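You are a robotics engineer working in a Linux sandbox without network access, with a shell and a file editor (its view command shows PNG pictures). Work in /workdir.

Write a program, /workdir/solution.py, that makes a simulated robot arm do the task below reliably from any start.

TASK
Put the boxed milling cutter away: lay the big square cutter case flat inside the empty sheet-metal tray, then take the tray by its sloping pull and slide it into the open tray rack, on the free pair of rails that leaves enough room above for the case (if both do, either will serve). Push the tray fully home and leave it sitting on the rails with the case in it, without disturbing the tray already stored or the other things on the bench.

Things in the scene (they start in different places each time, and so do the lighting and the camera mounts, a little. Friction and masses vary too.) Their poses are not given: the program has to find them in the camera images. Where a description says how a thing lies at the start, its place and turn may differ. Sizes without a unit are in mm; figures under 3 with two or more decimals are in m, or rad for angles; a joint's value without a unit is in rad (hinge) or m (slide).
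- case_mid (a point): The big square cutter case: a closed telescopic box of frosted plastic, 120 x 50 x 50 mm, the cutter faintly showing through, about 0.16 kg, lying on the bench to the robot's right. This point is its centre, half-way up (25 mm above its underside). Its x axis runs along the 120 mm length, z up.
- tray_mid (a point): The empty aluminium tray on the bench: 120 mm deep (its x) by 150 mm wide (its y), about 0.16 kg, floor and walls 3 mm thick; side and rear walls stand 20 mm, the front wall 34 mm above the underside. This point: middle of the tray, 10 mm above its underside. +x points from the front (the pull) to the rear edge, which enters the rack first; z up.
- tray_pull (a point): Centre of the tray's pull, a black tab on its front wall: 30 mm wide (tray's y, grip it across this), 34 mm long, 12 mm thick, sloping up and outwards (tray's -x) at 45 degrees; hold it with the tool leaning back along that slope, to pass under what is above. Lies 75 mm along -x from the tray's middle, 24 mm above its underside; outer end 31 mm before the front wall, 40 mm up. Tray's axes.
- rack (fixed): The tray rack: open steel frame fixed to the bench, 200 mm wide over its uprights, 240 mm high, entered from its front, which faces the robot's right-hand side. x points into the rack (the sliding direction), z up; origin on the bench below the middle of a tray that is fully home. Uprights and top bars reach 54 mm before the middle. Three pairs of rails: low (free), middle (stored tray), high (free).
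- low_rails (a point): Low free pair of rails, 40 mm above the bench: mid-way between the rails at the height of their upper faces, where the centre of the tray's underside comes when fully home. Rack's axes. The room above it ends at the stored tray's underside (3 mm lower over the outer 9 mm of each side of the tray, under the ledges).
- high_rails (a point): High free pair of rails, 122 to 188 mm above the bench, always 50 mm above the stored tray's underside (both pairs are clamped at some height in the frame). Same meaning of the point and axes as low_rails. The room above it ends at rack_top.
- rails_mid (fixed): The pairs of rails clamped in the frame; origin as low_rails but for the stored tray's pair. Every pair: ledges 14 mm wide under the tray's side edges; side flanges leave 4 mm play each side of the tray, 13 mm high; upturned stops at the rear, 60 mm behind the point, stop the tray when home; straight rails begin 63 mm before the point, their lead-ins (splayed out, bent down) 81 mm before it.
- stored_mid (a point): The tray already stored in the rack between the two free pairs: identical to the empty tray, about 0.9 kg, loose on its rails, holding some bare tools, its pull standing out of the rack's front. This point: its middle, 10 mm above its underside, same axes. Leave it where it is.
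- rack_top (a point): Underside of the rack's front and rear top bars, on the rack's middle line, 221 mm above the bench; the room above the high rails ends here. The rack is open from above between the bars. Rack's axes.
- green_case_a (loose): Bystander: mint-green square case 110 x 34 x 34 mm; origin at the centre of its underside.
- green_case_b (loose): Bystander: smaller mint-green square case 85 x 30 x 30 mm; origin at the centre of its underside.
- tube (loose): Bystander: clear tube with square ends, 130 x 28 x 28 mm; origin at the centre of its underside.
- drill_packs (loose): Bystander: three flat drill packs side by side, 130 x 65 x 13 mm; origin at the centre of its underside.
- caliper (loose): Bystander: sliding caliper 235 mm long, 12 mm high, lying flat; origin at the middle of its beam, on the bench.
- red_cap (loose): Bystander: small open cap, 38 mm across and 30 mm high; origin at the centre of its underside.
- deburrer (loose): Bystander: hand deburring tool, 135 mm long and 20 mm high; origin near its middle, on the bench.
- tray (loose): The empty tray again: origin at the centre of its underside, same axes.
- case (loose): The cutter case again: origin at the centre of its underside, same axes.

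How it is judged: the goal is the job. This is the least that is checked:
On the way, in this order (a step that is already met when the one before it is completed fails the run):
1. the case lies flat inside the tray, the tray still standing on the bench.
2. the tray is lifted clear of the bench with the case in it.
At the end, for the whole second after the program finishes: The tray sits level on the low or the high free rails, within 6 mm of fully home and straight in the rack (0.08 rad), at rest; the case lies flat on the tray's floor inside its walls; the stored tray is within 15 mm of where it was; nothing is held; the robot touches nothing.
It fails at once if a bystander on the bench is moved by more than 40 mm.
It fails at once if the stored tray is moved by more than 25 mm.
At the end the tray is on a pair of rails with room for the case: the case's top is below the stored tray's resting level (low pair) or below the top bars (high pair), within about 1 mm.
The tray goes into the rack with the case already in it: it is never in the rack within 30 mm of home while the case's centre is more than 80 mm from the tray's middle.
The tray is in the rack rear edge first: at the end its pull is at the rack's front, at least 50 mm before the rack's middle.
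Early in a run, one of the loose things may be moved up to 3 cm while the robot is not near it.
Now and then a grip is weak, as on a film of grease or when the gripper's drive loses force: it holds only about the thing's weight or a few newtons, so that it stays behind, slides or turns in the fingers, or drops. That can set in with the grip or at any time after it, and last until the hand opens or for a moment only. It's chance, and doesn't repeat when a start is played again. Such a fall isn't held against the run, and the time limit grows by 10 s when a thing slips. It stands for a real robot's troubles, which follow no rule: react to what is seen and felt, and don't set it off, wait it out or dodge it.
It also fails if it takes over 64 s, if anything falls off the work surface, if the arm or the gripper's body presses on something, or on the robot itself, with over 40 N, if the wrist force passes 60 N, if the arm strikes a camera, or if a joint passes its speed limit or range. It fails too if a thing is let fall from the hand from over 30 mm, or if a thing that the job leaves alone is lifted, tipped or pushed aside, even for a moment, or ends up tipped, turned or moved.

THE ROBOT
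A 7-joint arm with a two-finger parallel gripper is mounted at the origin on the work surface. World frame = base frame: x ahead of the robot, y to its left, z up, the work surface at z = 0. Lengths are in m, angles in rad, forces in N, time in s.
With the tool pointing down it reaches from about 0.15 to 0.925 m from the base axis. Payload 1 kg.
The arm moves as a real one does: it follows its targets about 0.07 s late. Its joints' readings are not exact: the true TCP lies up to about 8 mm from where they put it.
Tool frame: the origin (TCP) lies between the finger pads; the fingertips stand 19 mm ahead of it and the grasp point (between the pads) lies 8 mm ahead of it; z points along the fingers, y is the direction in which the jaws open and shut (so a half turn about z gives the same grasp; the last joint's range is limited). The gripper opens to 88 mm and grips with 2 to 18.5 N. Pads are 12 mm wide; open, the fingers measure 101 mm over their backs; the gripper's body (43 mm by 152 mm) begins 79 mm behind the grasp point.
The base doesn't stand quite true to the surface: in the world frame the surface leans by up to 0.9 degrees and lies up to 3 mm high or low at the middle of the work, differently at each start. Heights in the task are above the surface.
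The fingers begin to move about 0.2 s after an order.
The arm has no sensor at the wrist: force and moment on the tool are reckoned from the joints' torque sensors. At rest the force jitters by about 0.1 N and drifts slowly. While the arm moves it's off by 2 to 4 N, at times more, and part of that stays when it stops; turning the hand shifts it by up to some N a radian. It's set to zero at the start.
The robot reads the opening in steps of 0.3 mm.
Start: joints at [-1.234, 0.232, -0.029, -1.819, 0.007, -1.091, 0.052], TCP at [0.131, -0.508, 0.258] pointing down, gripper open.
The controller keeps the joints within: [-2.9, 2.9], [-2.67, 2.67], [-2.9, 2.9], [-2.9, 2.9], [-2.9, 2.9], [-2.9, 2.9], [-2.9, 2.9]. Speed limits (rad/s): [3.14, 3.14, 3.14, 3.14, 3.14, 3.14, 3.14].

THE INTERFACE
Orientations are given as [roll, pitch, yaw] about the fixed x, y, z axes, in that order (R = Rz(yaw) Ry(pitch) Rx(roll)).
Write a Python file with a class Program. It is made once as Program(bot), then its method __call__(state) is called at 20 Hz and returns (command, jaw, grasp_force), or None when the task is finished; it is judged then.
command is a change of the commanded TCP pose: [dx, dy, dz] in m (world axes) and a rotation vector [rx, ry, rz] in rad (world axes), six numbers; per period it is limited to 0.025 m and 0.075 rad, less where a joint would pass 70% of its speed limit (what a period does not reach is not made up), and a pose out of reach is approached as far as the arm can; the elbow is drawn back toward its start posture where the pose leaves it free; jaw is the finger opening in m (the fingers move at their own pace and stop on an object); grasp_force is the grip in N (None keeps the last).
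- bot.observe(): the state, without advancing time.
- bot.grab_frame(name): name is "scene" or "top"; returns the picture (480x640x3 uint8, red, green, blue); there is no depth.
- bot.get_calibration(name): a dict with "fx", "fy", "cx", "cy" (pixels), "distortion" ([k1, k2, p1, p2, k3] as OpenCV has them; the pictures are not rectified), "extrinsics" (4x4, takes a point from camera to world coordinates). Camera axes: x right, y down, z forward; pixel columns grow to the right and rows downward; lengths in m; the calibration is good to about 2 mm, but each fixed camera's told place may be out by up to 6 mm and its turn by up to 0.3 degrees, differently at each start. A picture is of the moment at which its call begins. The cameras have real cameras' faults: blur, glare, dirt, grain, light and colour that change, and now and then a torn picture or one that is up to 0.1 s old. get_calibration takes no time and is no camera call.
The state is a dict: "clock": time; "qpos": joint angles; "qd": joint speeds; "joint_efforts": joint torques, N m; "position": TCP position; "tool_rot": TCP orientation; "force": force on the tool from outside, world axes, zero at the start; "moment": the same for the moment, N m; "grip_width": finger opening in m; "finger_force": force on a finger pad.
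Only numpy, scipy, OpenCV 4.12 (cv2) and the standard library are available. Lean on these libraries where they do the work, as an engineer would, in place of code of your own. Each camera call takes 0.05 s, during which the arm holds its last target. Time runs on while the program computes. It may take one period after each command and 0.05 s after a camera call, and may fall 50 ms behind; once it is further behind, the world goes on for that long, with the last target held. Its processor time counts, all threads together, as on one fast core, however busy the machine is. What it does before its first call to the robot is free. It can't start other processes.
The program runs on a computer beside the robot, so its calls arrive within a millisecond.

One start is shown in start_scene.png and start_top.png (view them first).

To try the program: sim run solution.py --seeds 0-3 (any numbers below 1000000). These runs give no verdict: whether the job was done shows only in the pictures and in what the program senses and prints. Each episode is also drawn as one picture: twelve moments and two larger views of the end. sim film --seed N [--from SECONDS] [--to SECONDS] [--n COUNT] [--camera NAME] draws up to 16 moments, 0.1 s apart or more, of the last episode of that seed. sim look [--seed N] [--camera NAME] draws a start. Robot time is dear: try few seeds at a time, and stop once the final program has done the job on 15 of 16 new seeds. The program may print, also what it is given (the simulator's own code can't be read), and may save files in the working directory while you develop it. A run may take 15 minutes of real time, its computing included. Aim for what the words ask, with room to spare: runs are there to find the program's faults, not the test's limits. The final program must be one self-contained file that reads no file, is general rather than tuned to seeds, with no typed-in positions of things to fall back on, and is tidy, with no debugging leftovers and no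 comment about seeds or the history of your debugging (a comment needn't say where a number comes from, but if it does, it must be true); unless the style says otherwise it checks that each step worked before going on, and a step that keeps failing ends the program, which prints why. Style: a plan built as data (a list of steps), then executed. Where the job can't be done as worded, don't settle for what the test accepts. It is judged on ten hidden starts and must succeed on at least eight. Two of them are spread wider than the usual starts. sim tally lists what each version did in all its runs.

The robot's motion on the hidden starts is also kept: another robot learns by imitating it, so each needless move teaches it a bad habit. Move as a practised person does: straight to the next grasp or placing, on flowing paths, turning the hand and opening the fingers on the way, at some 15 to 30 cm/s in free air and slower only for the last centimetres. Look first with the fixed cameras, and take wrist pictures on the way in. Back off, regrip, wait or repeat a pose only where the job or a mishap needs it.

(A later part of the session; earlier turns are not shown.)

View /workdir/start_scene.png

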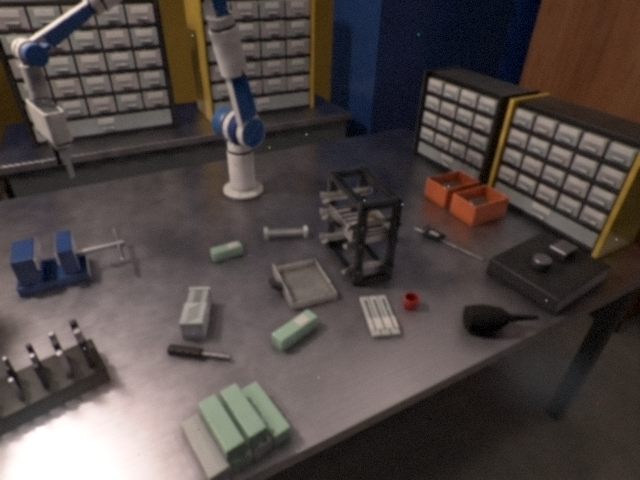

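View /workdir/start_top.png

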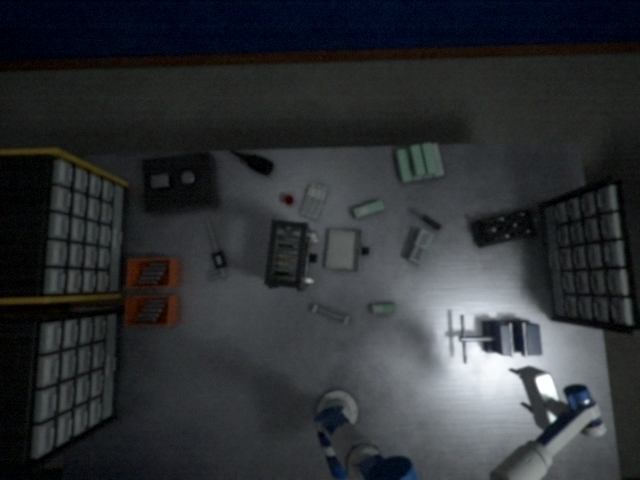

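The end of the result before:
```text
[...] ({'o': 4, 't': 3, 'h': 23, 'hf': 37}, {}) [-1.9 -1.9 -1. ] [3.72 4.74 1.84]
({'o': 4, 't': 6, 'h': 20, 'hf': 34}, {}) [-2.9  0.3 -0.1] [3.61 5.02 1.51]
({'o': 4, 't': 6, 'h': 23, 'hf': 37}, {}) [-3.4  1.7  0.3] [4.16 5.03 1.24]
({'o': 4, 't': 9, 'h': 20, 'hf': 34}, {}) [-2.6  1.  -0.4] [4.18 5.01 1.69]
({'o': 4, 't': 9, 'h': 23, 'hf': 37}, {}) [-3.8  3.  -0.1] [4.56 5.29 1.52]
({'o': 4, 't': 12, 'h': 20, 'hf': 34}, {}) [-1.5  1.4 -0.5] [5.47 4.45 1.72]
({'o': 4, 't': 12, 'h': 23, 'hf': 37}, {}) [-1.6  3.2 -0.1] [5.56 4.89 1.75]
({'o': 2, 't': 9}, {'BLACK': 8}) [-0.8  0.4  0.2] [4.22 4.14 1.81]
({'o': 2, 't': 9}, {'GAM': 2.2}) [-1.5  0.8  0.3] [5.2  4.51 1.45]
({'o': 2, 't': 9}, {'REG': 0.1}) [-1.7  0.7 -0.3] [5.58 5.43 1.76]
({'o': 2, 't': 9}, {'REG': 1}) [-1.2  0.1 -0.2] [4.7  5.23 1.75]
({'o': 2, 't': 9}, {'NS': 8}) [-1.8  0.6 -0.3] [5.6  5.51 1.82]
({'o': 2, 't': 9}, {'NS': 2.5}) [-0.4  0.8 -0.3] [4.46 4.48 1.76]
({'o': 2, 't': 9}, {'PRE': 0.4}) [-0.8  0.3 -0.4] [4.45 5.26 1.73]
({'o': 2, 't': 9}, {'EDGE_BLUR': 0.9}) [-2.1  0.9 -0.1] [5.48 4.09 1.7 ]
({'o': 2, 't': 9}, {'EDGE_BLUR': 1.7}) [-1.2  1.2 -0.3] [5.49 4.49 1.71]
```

```bash
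cd /workdir; export OMP_NUM_THREADS=1 OPENBLAS_NUM_THREADS=1; mkdir -p logs
cat > exp_body.py <<'E'
import pickle,os
def tool(v):
    return Pose(v[:3], turn(UP,v[3])@turn((0,1,0),-v[4])@np.diag([1.,-1,-1]))
class Program:
    def __init__(s,bot):
        s.bot=bot; s.log=[]; s.shots=[]
        s.cs=[Camera(bot.get_calibration(n)) for n in('top','scene')]
        s.st=bot.observe(); s.v=np.r_[s.st['position'],s.st['tool_rot'][2],0]; s.jaw=.088; s.g=s.run()
    def shot(s,tag):
        for _ in range(5): yield np.zeros(6)
        fr=[[s.bot.grab_frame(n) for _ in range(2)] for n in('top','scene')]
        for c,f in zip(s.cs,fr): c.load(f)
        s.shots.append((tag,fr,s.bot.observe())); print(tag,{k:np.round(s.st[k],4) for k in('clock','position','force','moment','grip_width','finger_force','qpos')},s.v.round(4))
    def go(s,t,T,guard=None):
        a=s.v.copy(); n=int(T/.05); f0=s.st['force']
        for i in range(1,n+1):
            u=i/n; v=a+(np.array(t)-a)*(u if guard else u**3*(10-15*u+6*u*u))
            c=np.r_[v[:3]-s.v[:3],rotvec(tool(v).R@tool(s.v).R.T)]; s.v=v
            yield c
            if guard and s.st['force'][2]-f0[2]>guard: print('touch',s.st['position']); return
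    def wait(s,n):
        for _ in range(n): yield np.zeros(6)
    def run(s):
        yield from s.shot('start')
        P={}
        for name,sh,rect,h,yaws in[('tray',TRAY,[(.059,.074)],.016,np.radians(np.arange(0,180,6))),('case',CASE,[(.06,.024)],.05,np.radians(np.arange(-90,90,6)))]:
            c=outline_candidates(s.cs,rect,h,yaws,1)[0]
            p=fit(s.cs,lambda p:[(sh,Pose.flat(p[0],p[1],0,p[2]))],c[:3],[.006,.006,.06],2.5)[0]; P[name]=Pose.flat(p[0],p[1],0,p[2])
        C,T=P['case'],P['tray']
        yield from s.go([*C((0,0,.12)),C.yaw,0],2); yield from s.shot('abovecase')
        yield from s.go([*C((0,0,.046)),C.yaw,0],1); yield from s.shot('atcase')
        s.jaw=0; yield from s.wait(15); yield from s.shot('gripped')
        yield from s.go([*C((0,0,.11)),C.yaw,0],.8); yield from s.shot('lifted')
        yield from s.go([*T((-.014,0,.11)),T.yaw-np.pi/2,0],1.5); yield from s.shot('abovetray')
        yield from s.go([*T((-.014,0,.06)),T.yaw-np.pi/2,0],.8)
        yield from s.go([*T((-.014,0,.036)),T.yaw-np.pi/2,0],1.2,guard=5); yield from s.shot('down')
        s.jaw=.06; yield from s.wait(12)
        yield from s.go([*T((-.014,0,.11)),T.yaw-np.pi/2,0],.8); yield from s.shot('released')
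        d=np.array([1,0,-1])/2**.5
        yield from s.go([*T(PULL_CENTRE-d*.05),T.yaw,np.pi/4],2.5); yield from s.shot('prepull')
        yield from s.go([*T(PULL_CENTRE-d*.008),T.yaw,np.pi/4],1); yield from s.shot('atpull')
        s.jaw=0; yield from s.wait(15); yield from s.shot('pullgripped')
        yield from s.go(s.v+[0,0,.06,0,0],1); yield from s.shot('traylift')
        yield from s.wait(30); yield from s.shot('traylift2')
        pickle.dump(dict(log=s.log,shots=s.shots,cal=[s.bot.get_calibration(n) for n in('top','scene')]),open('logs/e%d.pkl'%len(os.listdir('logs')),'wb'))
    def __call__(s,st):
        s.st=st; s.log.append((st,s.v.copy(),s.jaw))
        c=next(s.g,None)
        return None if c is None else (c,s.jaw,18.5)
E
cat vis.py exp_body.py > exp.py; sim run exp.py --seeds 3,4 2>&1 | sed 's/array//g' | cut -c1-330
```

```text
seed 3: ran (22.54 s, 0.29 s of it while the program computed)
  peaks (forces smoothed over 0.04 s; joint_speed as a share of its limit): {'wrist_N': 12.8, 'joint_speed': 0.6}
  printed:
    start {'clock': np.float64(0.25), 'position': ([ 0.1313, -0.5079,  0.2568]), 'force': ([-0.0474, -0.0026, -0.0432]), 'moment': ([0.    , 0.0112, 0.0151]), 'grip_width': np.float64(0.0879), 'finger_force': np.float64(0.0), 'qpos': ([-1.2345,  0.2322, -0.0286, -1.8203,  0.0076, -1.0907,  0.0521])} [ 0.1313 -0.5079  0.2568 -1.3
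    abovecase {'clock': np.float64(2.9917), 'position': ([ 0.4016, -0.3997,  0.1209]), 'force': ([-2.1507, -1.0681, -2.0225]), 'moment': ([-0.0347,  0.2294, -0.0701]), 'grip_width': np.float64(0.0879), 'finger_force': np.float64(0.0), 'qpos': ([-0.8647,  0.4314,  0.1743, -1.8892, -0.0988, -0.8288, -0.3458])} [ 0.4017 -0.3992  0.
    atcase {'clock': np.float64(4.4417), 'position': ([ 0.401 , -0.399 ,  0.0466]), 'force': ([-2.3098,  0.0335, -0.7168]), 'moment': ([ 0.0134,  0.1884, -0.0316]), 'grip_width': np.float64(0.0879), 'finger_force': np.float64(0.0), 'qpos': ([-0.8012,  0.5477,  0.095 , -1.919 , -0.079 , -0.6793, -0.3651])} [ 0.4017 -0.3992  0.046
    gripped {'clock': np.float64(5.6417), 'position': ([ 0.4016, -0.3997,  0.0468]), 'force': ([-2.7125,  0.1728, -0.0838]), 'moment': ([-0.0011,  0.2504, -0.0481]), 'grip_width': np.float64(0.0499), 'finger_force': np.float64(18.4952), 'qpos': ([-0.7765,  0.5521,  0.0628, -1.9113, -0.0527, -0.6797, -0.3884])} [ 0.4017 -0.3992  
    lifted {'clock': np.float64(6.8917), 'position': ([ 0.4016, -0.3995,  0.1113]), 'force': ([-1.1295,  0.7367, -2.2311]), 'moment': ([ 0.0548,  0.092 , -0.0073]), 'grip_width': np.float64(0.0499), 'finger_force': np.float64(18.4933), 'qpos': ([-0.7612,  0.4588,  0.0428, -1.8744, -0.0263, -0.8083, -0.4112])} [ 0.4017 -0.3992  0
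    abovetray {'clock': np.float64(8.8417), 'position': ([ 0.5797, -0.0982,  0.1108]), 'force': ([-2.2984, -0.0276, -5.0622]), 'moment': ([ 0.0128,  0.2677, -0.0162]), 'grip_width': np.float64(0.0499), 'finger_force': np.float64(18.4935), 'qpos': ([-0.2315,  0.4788,  0.1525, -1.8391, -0.0952, -0.831 , -0.2249])} [ 0.5801 -0.0972
    touch [ 0.58144461 -0.09753     0.06171367]
    down {'clock': np.float64(10.1917), 'position': ([ 0.5815, -0.0975,  0.0617]), 'force': ([-2.9234,  0.7392, 10.7052]), 'moment': ([ 0.1784,  0.5516, -0.0317]), 'grip_width': np.float64(0.0499), 'finger_force': np.float64(18.5003), 'qpos': ([-0.1831,  0.5545,  0.0922, -1.8552, -0.0734, -0.7309, -0.245 ])} [ 0.5801 -0.0972  0.
    released {'clock': np.float64(12.0417), 'position': ([ 0.5801, -0.0976,  0.1113]), 'force': ([-2.767 , -0.6061, -3.5967]), 'moment': ([-0.0435,  0.3325, -0.0337]), 'grip_width': np.float64(0.06), 'finger_force': np.float64(0.0), 'qpos': ([-0.1539,  0.4892,  0.0526, -1.8216, -0.0335, -0.8309, -0.2792])} [ 0.5801 -0.0972  0.11
    prepull {'clock': np.float64(14.9917), 'position': ([ 0.5984, -0.1918,  0.0592]), 'force': ([-3.4983, -1.4982, -2.8982]), 'moment': ([-0.4668, -0.0167,  0.2675]), 'grip_width': np.float64(0.06), 'finger_force': np.float64(0.0), 'qpos': ([-0.8466,  0.872 ,  0.5557, -1.4874,  0.2343, -1.3329, -2.241 ])} [ 0.5987 -0.1917  0.059
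    atpull {'clock': np.float64(16.4417), 'position': ([ 0.5921, -0.1625,  0.0293]), 'force': ([-1.2835, -3.6873, -1.0657]), 'moment': ([-0.3787, -0.0225,  0.1077]), 'grip_width': np.float64(0.06), 'finger_force': np.float64(0.0), 'qpos': ([-0.7599,  0.8779,  0.4529, -1.5309,  0.3102, -1.2671, -2.3067])} [ 0.593  -0.1626  0.0297
    pullgripped {'clock': np.float64(17.6417), 'position': ([ 0.593 , -0.163 ,  0.0303]), 'force': ([-1.8537, -2.899 , -2.3888]), 'moment': ([-0.4208, -0.1505,  0.1573]), 'grip_width': np.float64(0.0306), 'finger_force': np.float64(18.1177), 'qpos': ([-0.7286,  0.8738,  0.4045, -1.5211,  0.3423, -1.2775, -2.3335])} [ 0.593  -0.1
    traylift {'clock': np.float64(19.0917), 'position': ([ 0.5931, -0.163 ,  0.0905]), 'force': ([-0.5037, -1.8191, -5.4948]), 'moment': ([-0.8675, -0.3013,  0.0035]), 'grip_width': np.float64(0.0297), 'finger_force': np.float64(18.5017), 'qpos': ([-0.7092,  0.7897,  0.3738, -1.5091,  0.3845, -1.3614, -2.317 ])} [ 0.593  -0.1626
    traylift2 {'clock': np.float64(21.0417), 'position': ([ 0.5929, -0.163 ,  0.0903]), 'force': ([-0.7937, -2.0835, -4.8339]), 'moment': ([-0.8111, -0.2518,  0.0469]), 'grip_width': np.float64(0.0297), 'finger_force': np.float64(18.5054), 'qpos': ([-0.6898,  0.7896,  0.3437, -1.5043,  0.4013, -1.3678, -2.3317])} [ 0.593  -0.162
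seed 4: ran (23.22 s, 0.33 s of it while the program computed)
  peaks (forces smoothed over 0.04 s; joint_speed as a share of its limit): {'wrist_N': 8.3, 'joint_speed': 0.66}
  printed:
    start {'clock': np.float64(0.25), 'position': ([ 0.1313, -0.5079,  0.2568]), 'force': ([0.047 , 0.0204, 0.0092]), 'moment': ([ 0.0047, -0.0002, -0.0098]), 'grip_width': np.float64(0.0879), 'finger_force': np.float64(0.0), 'qpos': ([-1.2345,  0.2322, -0.0286, -1.8203,  0.0076, -1.0907,  0.0521])} [ 0.1313 -0.5079  0.2568 -1.3
    abovecase {'clock': np.float64(3.025), 'position': ([ 0.4298, -0.3993,  0.1209]), 'force': ([2.6608, 0.9042, 0.9542]), 'moment': ([ 0.1249, -0.3493,  0.0027]), 'grip_width': np.float64(0.0879), 'finger_force': np.float64(0.0), 'qpos': ([-0.8424,  0.4598,  0.191 , -1.8424, -0.1127, -0.8496, -0.3642])} [ 0.4298 -0.3987  0.12  
    atcase {'clock': np.float64(4.475), 'position': ([ 0.4292, -0.3985,  0.0466]), 'force': ([ 4.2301, -0.4307,  1.2768]), 'moment': ([-0.1036, -0.579 ,  0.1172]), 'grip_width': np.float64(0.0879), 'finger_force': np.float64(0.0), 'qpos': ([-0.7768,  0.5722,  0.1074, -1.8708, -0.09  , -0.7044, -0.3858])} [ 0.4298 -0.3987  0.046 
    gripped {'clock': np.float64(5.675), 'position': ([ 0.4298, -0.3993,  0.0467]), 'force': ([ 3.7123, -0.1155,  1.0135]), 'moment': ([-0.0991, -0.5054,  0.062 ]), 'grip_width': np.float64(0.0499), 'finger_force': np.float64(18.4623), 'qpos': ([-0.7512,  0.5766,  0.0735, -1.8628, -0.0622, -0.7041, -0.4099])} [ 0.4298 -0.3987  0
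    lifted {'clock': np.float64(6.925), 'position': ([ 0.4298, -0.399 ,  0.1113]), 'force': ([ 4.6293, -1.7305, -1.263 ]), 'moment': ([-0.2792, -0.6388,  0.1976]), 'grip_width': np.float64(0.0499), 'finger_force': np.float64(18.4492), 'qpos': ([-0.736 ,  0.4865,  0.0534, -1.8262, -0.0339, -0.8291, -0.4339])} [ 0.4298 -0.3987  0.
    abovetray {'clock': np.float64(8.875), 'position': ([ 0.625 , -0.106 ,  0.1107]), 'force': ([ 3.7006, -0.6894, -2.8247]), 'moment': ([-0.0801, -0.5895,  0.0578]), 'grip_width': np.float64(0.0499), 'finger_force': np.float64(18.4485), 'qpos': ([-0.1392,  0.5614,  0.0281, -1.698 , -0.0199, -0.8831,  0.4259])} [ 0.6253 -0.1057 
    touch [ 0.62567562 -0.10617811  0.0473563 ]
    down {'clock': np.float64(10.875), 'position': ([ 0.6262, -0.1064,  0.0473]), 'force': ([0.9357, 0.332 , 8.8987]), 'moment': ([ 0.1578, -0.0947,  0.0486]), 'grip_width': np.float64(0.0499), 'finger_force': np.float64(18.4315), 'qpos': ([-0.1354,  0.6457,  0.0229, -1.7278, -0.021 , -0.7654,  0.4267])} [ 0.6253 -0.1057  0.0443
    released {'clock': np.float64(12.725), 'position': ([ 0.6254, -0.106 ,  0.1111]), 'force': ([ 4.2029,  1.2218, -0.1654]), 'moment': ([ 0.185 , -0.6485, -0.036 ]), 'grip_width': np.float64(0.06), 'finger_force': np.float64(0.0), 'qpos': ([-0.1348,  0.5619,  0.0221, -1.6962, -0.0154, -0.8832,  0.4222])} [ 0.6253 -0.1057  0.11 
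    prepull {'clock': np.float64(15.675), 'position': ([ 0.5767, -0.1889,  0.0599]), 'force': ([ 6.4707, -0.212 ,  0.6911]), 'moment': ([-0.2011, -0.8331, -0.3302]), 'grip_width': np.float64(0.06), 'finger_force': np.float64(0.0), 'qpos': ([-1.2701,  0.7836,  0.9461, -1.9263,  0.2807, -0.6824, -1.762 ])} [ 0.5767 -0.1889  0.0594
    atpull {'clock': np.float64(17.125), 'position': ([ 0.5917, -0.1637,  0.0299]), 'force': ([5.0086, 0.4291, 0.7077]), 'moment': ([-0.107 , -0.6399, -0.2109]), 'grip_width': np.float64(0.06), 'finger_force': np.float64(0.0), 'qpos': ([-1.1157,  0.7897,  0.7849, -1.9051,  0.4414, -0.6454, -1.9077])} [ 0.5917 -0.1632  0.0297  1.
    pullgripped {'clock': np.float64(18.325), 'position': ([ 0.5919, -0.1639,  0.0305]), 'force': ([ 5.9801, -0.3036,  1.0565]), 'moment': ([-0.1649, -0.8869, -0.3239]), 'grip_width': np.float64(0.03), 'finger_force': np.float64(18.3292), 'qpos': ([-1.0544,  0.7668,  0.6946, -1.8888,  0.5355, -0.6762, -1.9903])} [ 0.5917 -0.1632
    traylift {'clock': np.float64(19.775), 'position': ([ 0.5916, -0.1635,  0.09  ]), 'force': ([ 5.8777,  1.3211, -3.486 ]), 'moment': ([-0.5625, -0.4057, -0.1749]), 'grip_width': np.float64(0.03), 'finger_force': np.float64(18.5), 'qpos': ([-0.9908,  0.6432,  0.6009, -1.8672,  0.6354, -0.7983, -2.0046])} [ 0.5917 -0.1632  0.08
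    traylift2 {'clock': np.float64(21.725), 'position': ([ 0.5918, -0.1636,  0.0904]), 'force': ([ 5.73  ,  1.7537, -3.081 ]), 'moment': ([-0.497 , -0.3939, -0.1536]), 'grip_width': np.float64(0.03), 'finger_force': np.float64(18.4994), 'qpos': ([-0.9098,  0.6317,  0.4871, -1.8492,  0.7094, -0.8374, -2.0673])} [ 0.5917 -0.1632  
seed 3 drawn, picture: /workdir/pics/film_34_3.png
seed 4 drawn, picture: /workdir/pics/film_34_4.png
2 run
```

View /workdir/pics/film_34_3.png

```bash
cd /workdir; cat > t6.py <<'E'
from exp import *
import sys
L=pickle.load(open('logs/e%s.pkl'%sys.argv[1],'rb')); cs=[Camera(c) for c in L['cal']]
rows=[]
for tag,fr,st in L['shots']:
    if tag not in sys.argv[2:]: continue
    r=[]
    for c,f in zip(cs,fr):
        c.load(f); H=Pose(st['position'],Rotation.from_euler('xyz',st['tool_rot']).as_matrix())
        m=c.project(H((0,0,-.05))); a=cv2.getRectSubPix(c.colour,(131,131),tuple(m))
        a=((a/np.percentile(a,99.5)).clip(0,1)**0.7*255).astype(np.uint8); a=cv2.resize(a,None,fx=5,fy=5,interpolation=cv2.INTER_CUBIC)
        r.append(a)
    rows.append(np.vstack(r))
cv2.imwrite('pics/a.png',np.hstack(rows)[...,::-1])
E
python3 t6.py 0 abovecase abovetray prepull; mv pics/a.png pics/b.png; python3 t6.py 1 released atpull traylift2
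```

View /workdir/pics/b.png

View /workdir/pics/a.png

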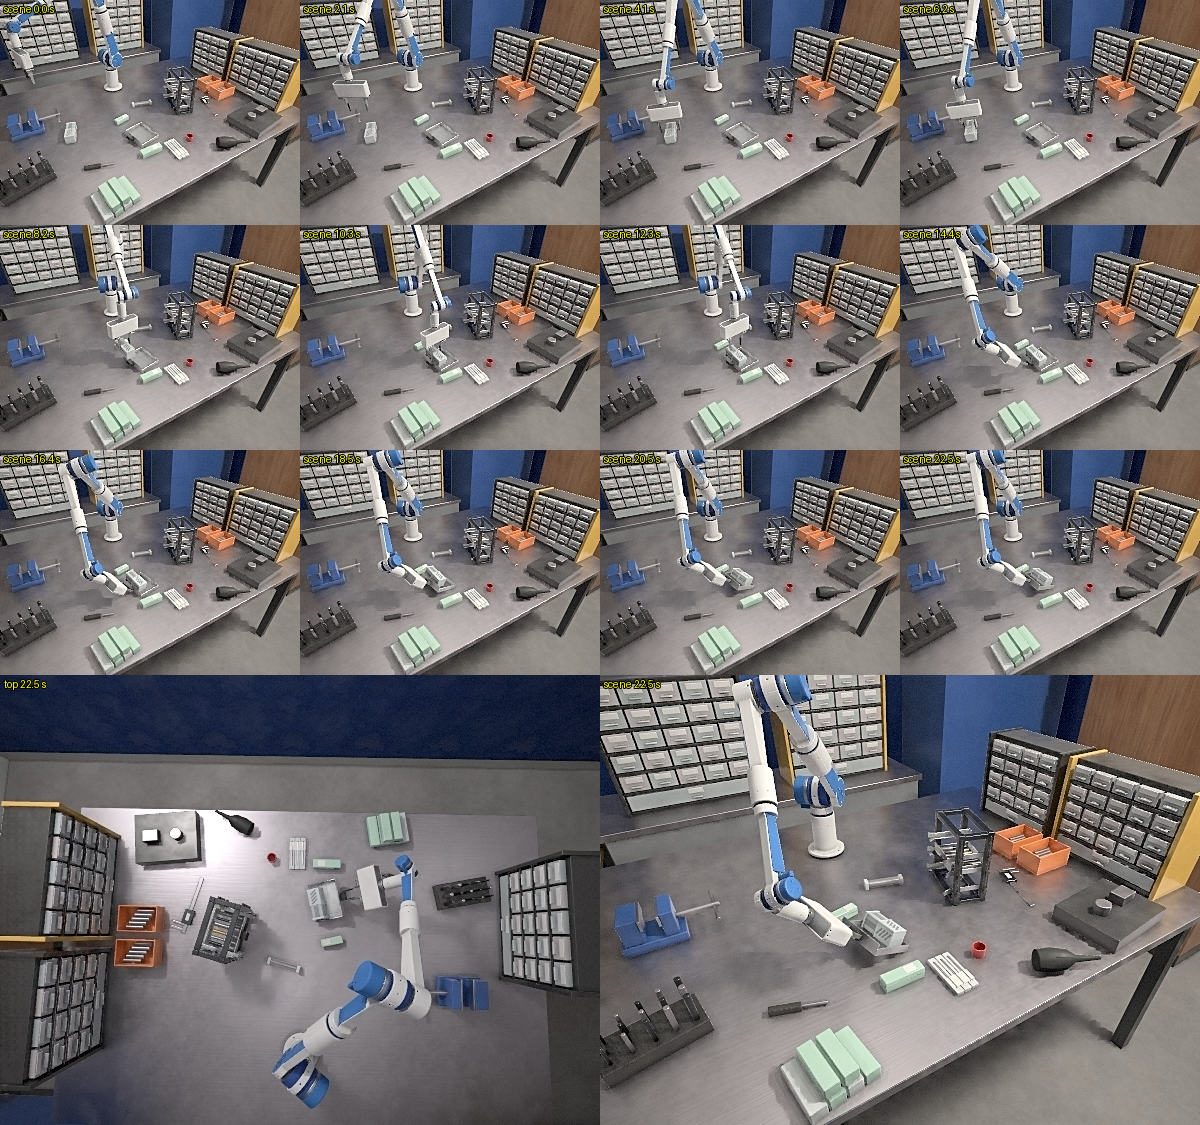

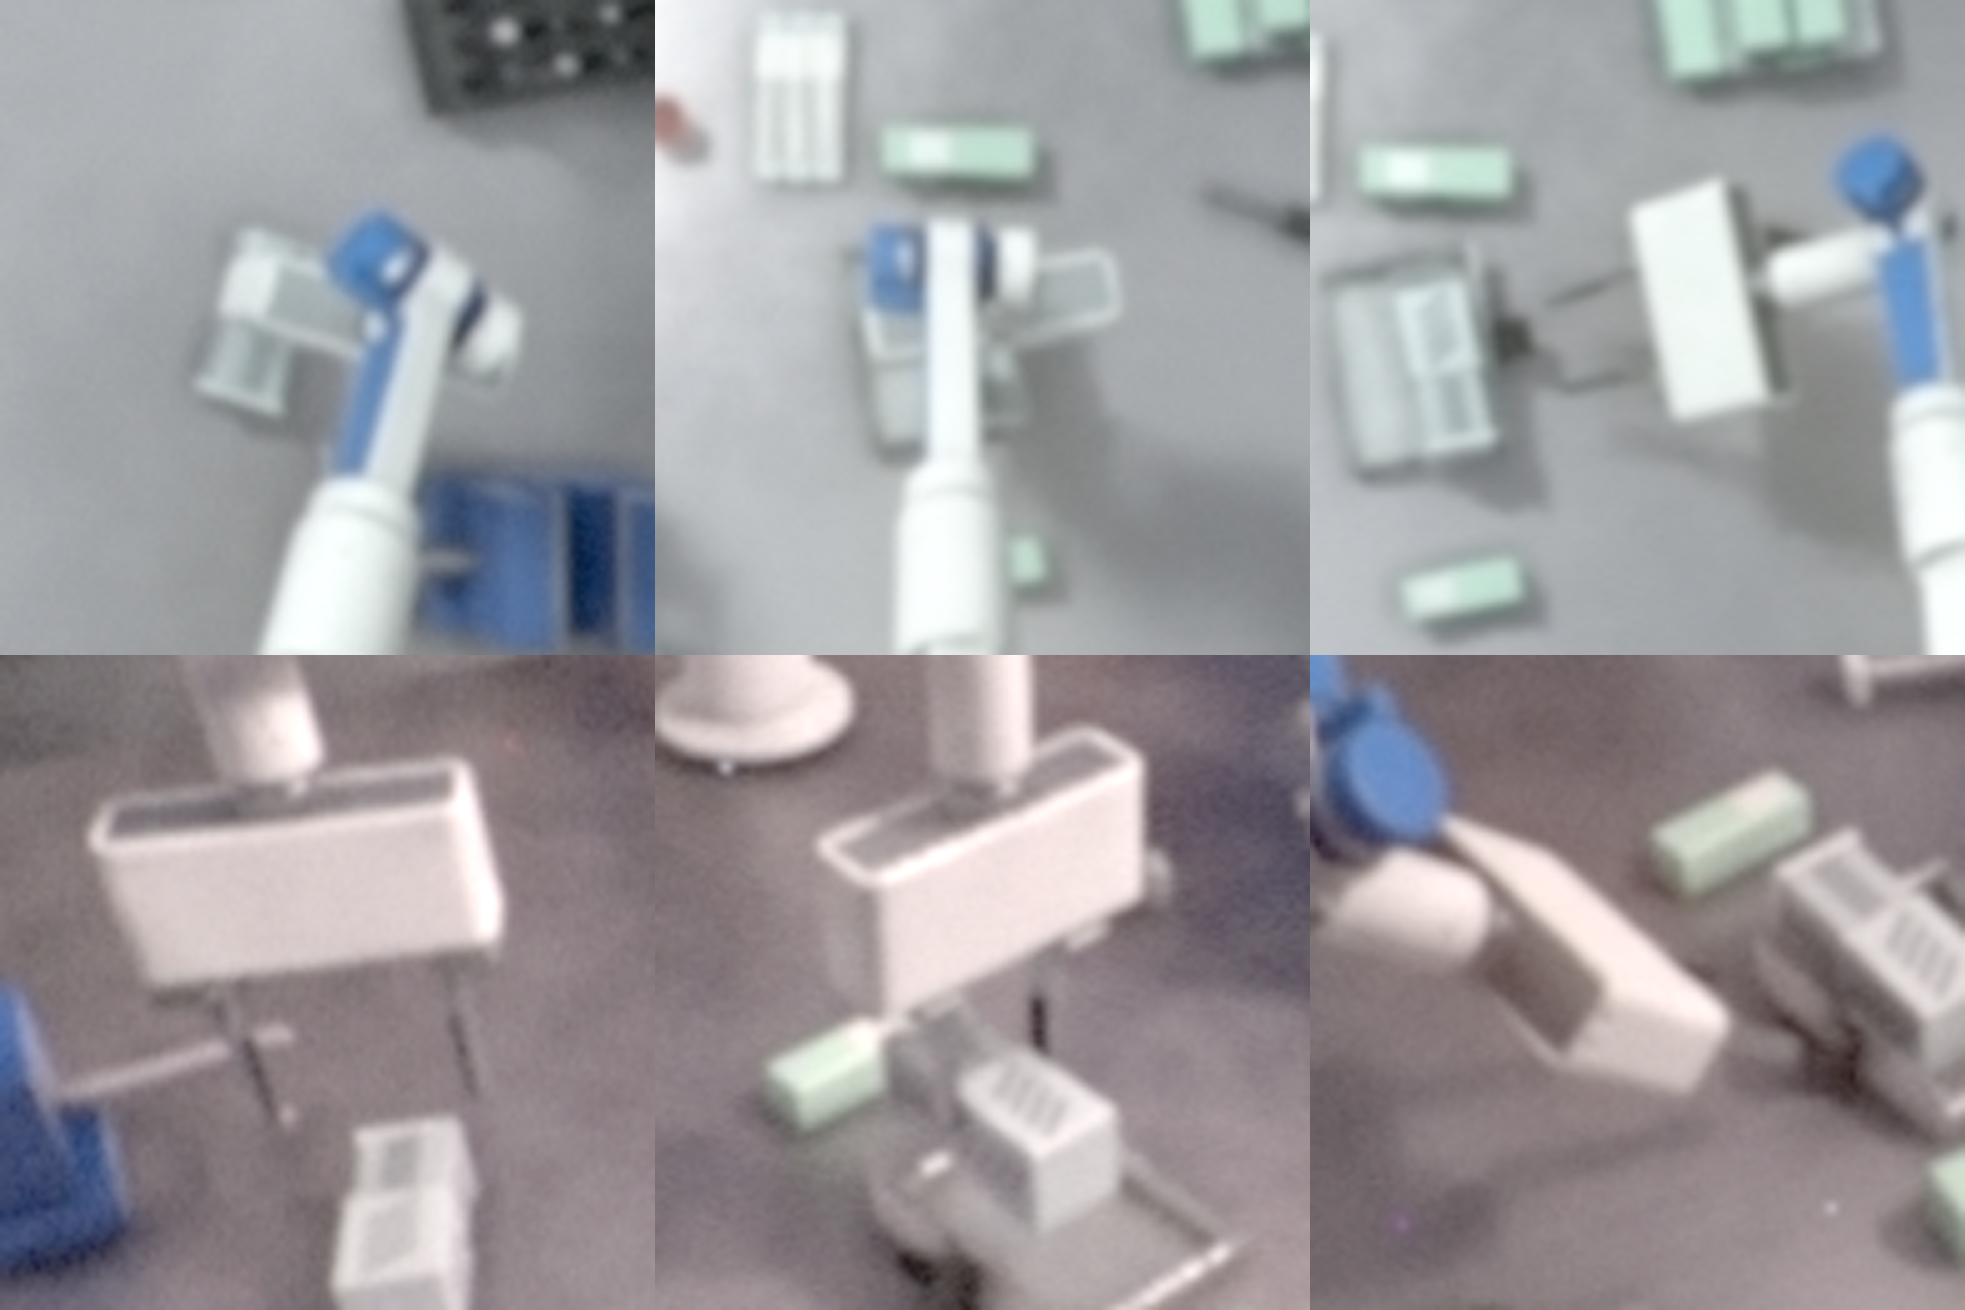

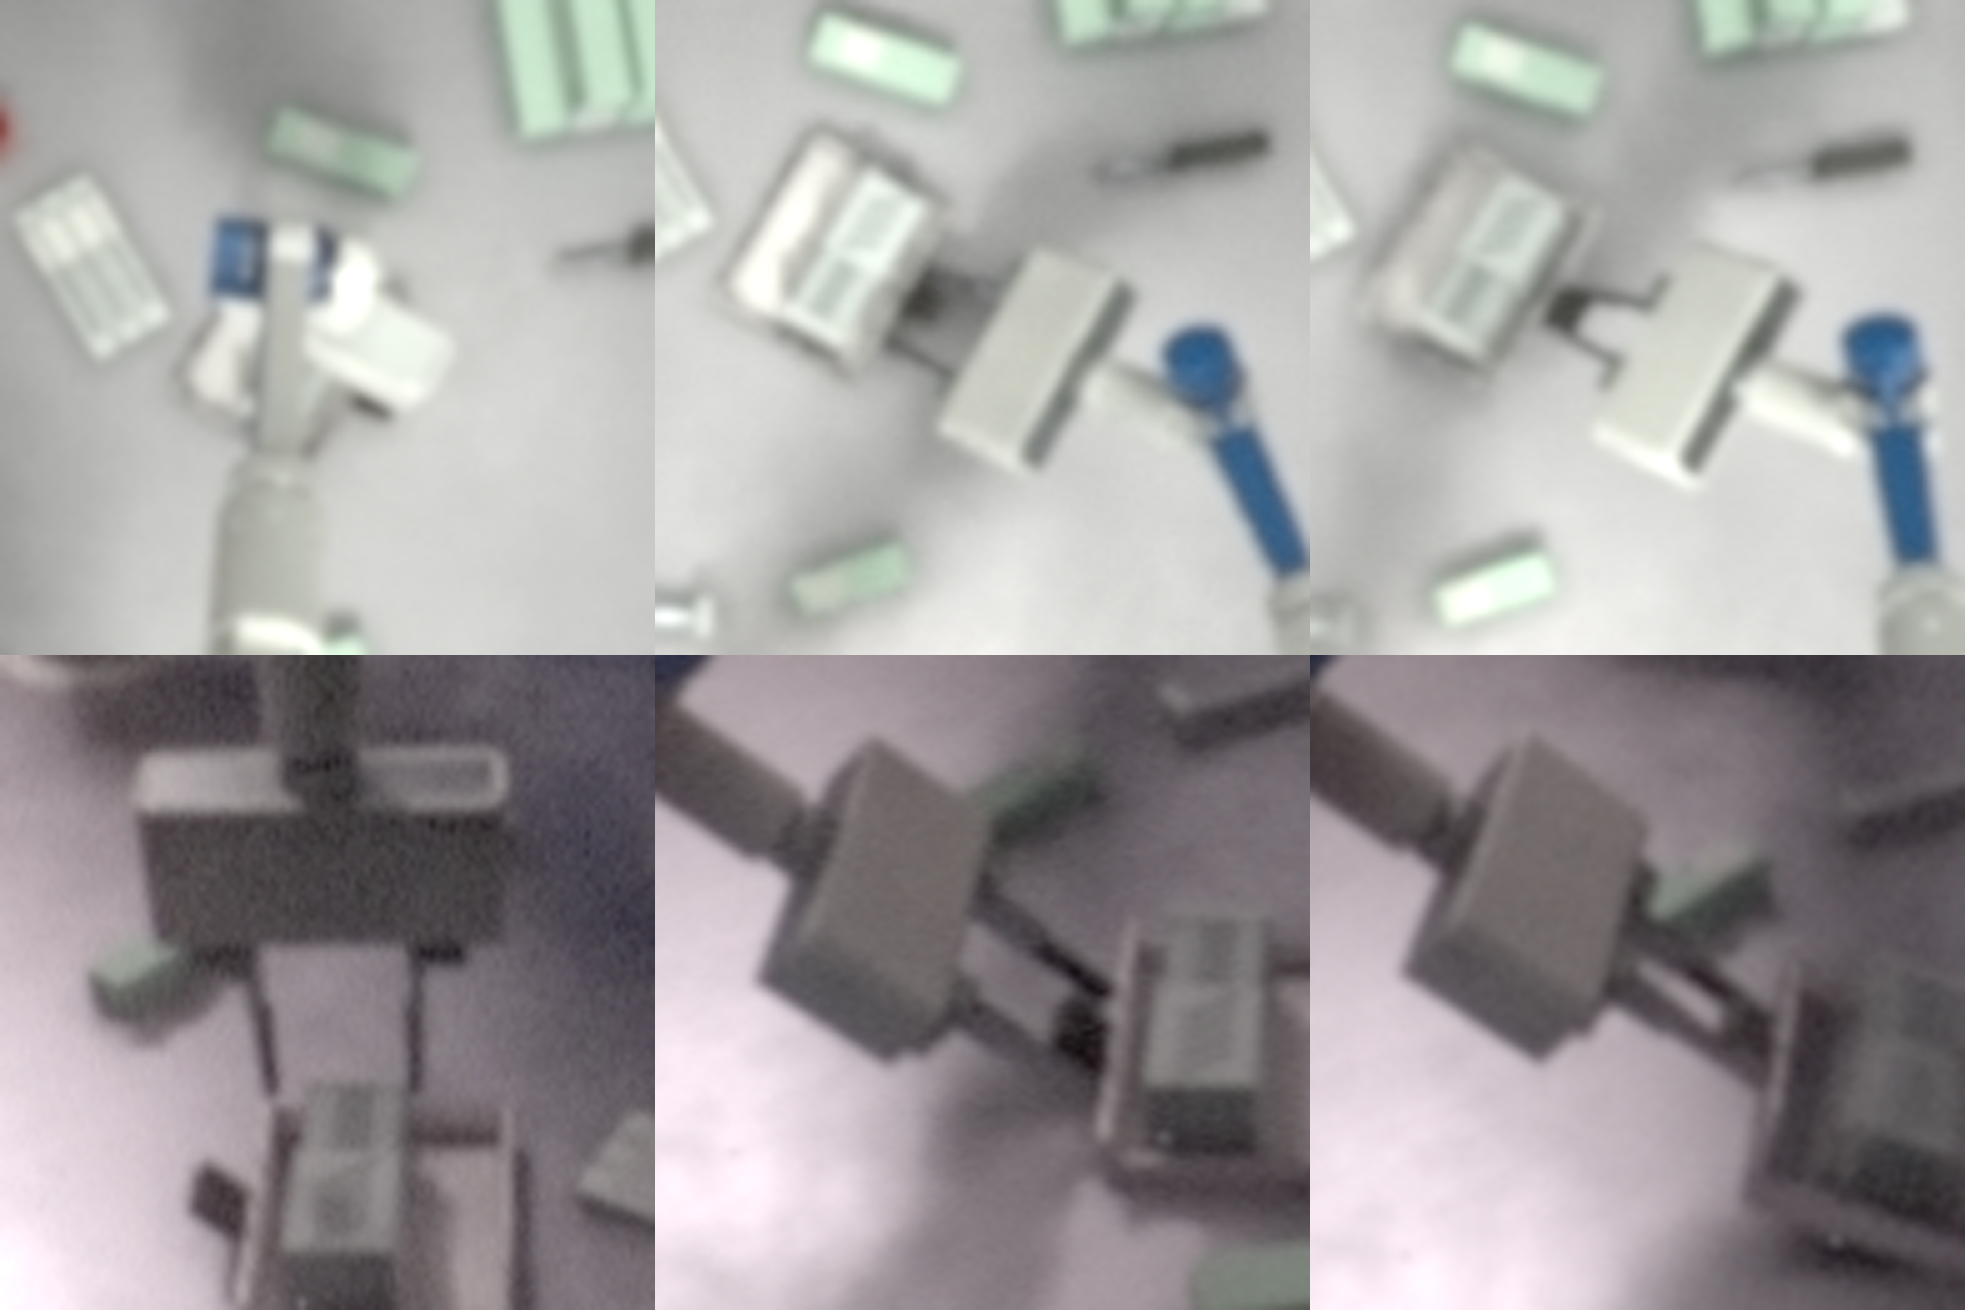

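```bash
cd /workdir; sim film --seed 3 --from 9.5 --to 12.5 --n 2 --camera scene; sim film --seed 4 --from 0 --to 22 --n 2 --camera scene;  sim film --seed 3 --from 0 --to 15 --n 2 --camera top; python3 -c "
import cv2,glob
for f in sorted(glob.glob('pics/film*')): print(f,cv2.imread(f).shape)"
```

```text
picture: /workdir/pics/part_0_3.png
picture: /workdir/pics/part_1_4.png
picture: /workdir/pics/part_2_3.png
pics/film_34_3.png (1125, 1200, 3)
pics/film_34_4.png (1125, 1200, 3)
```

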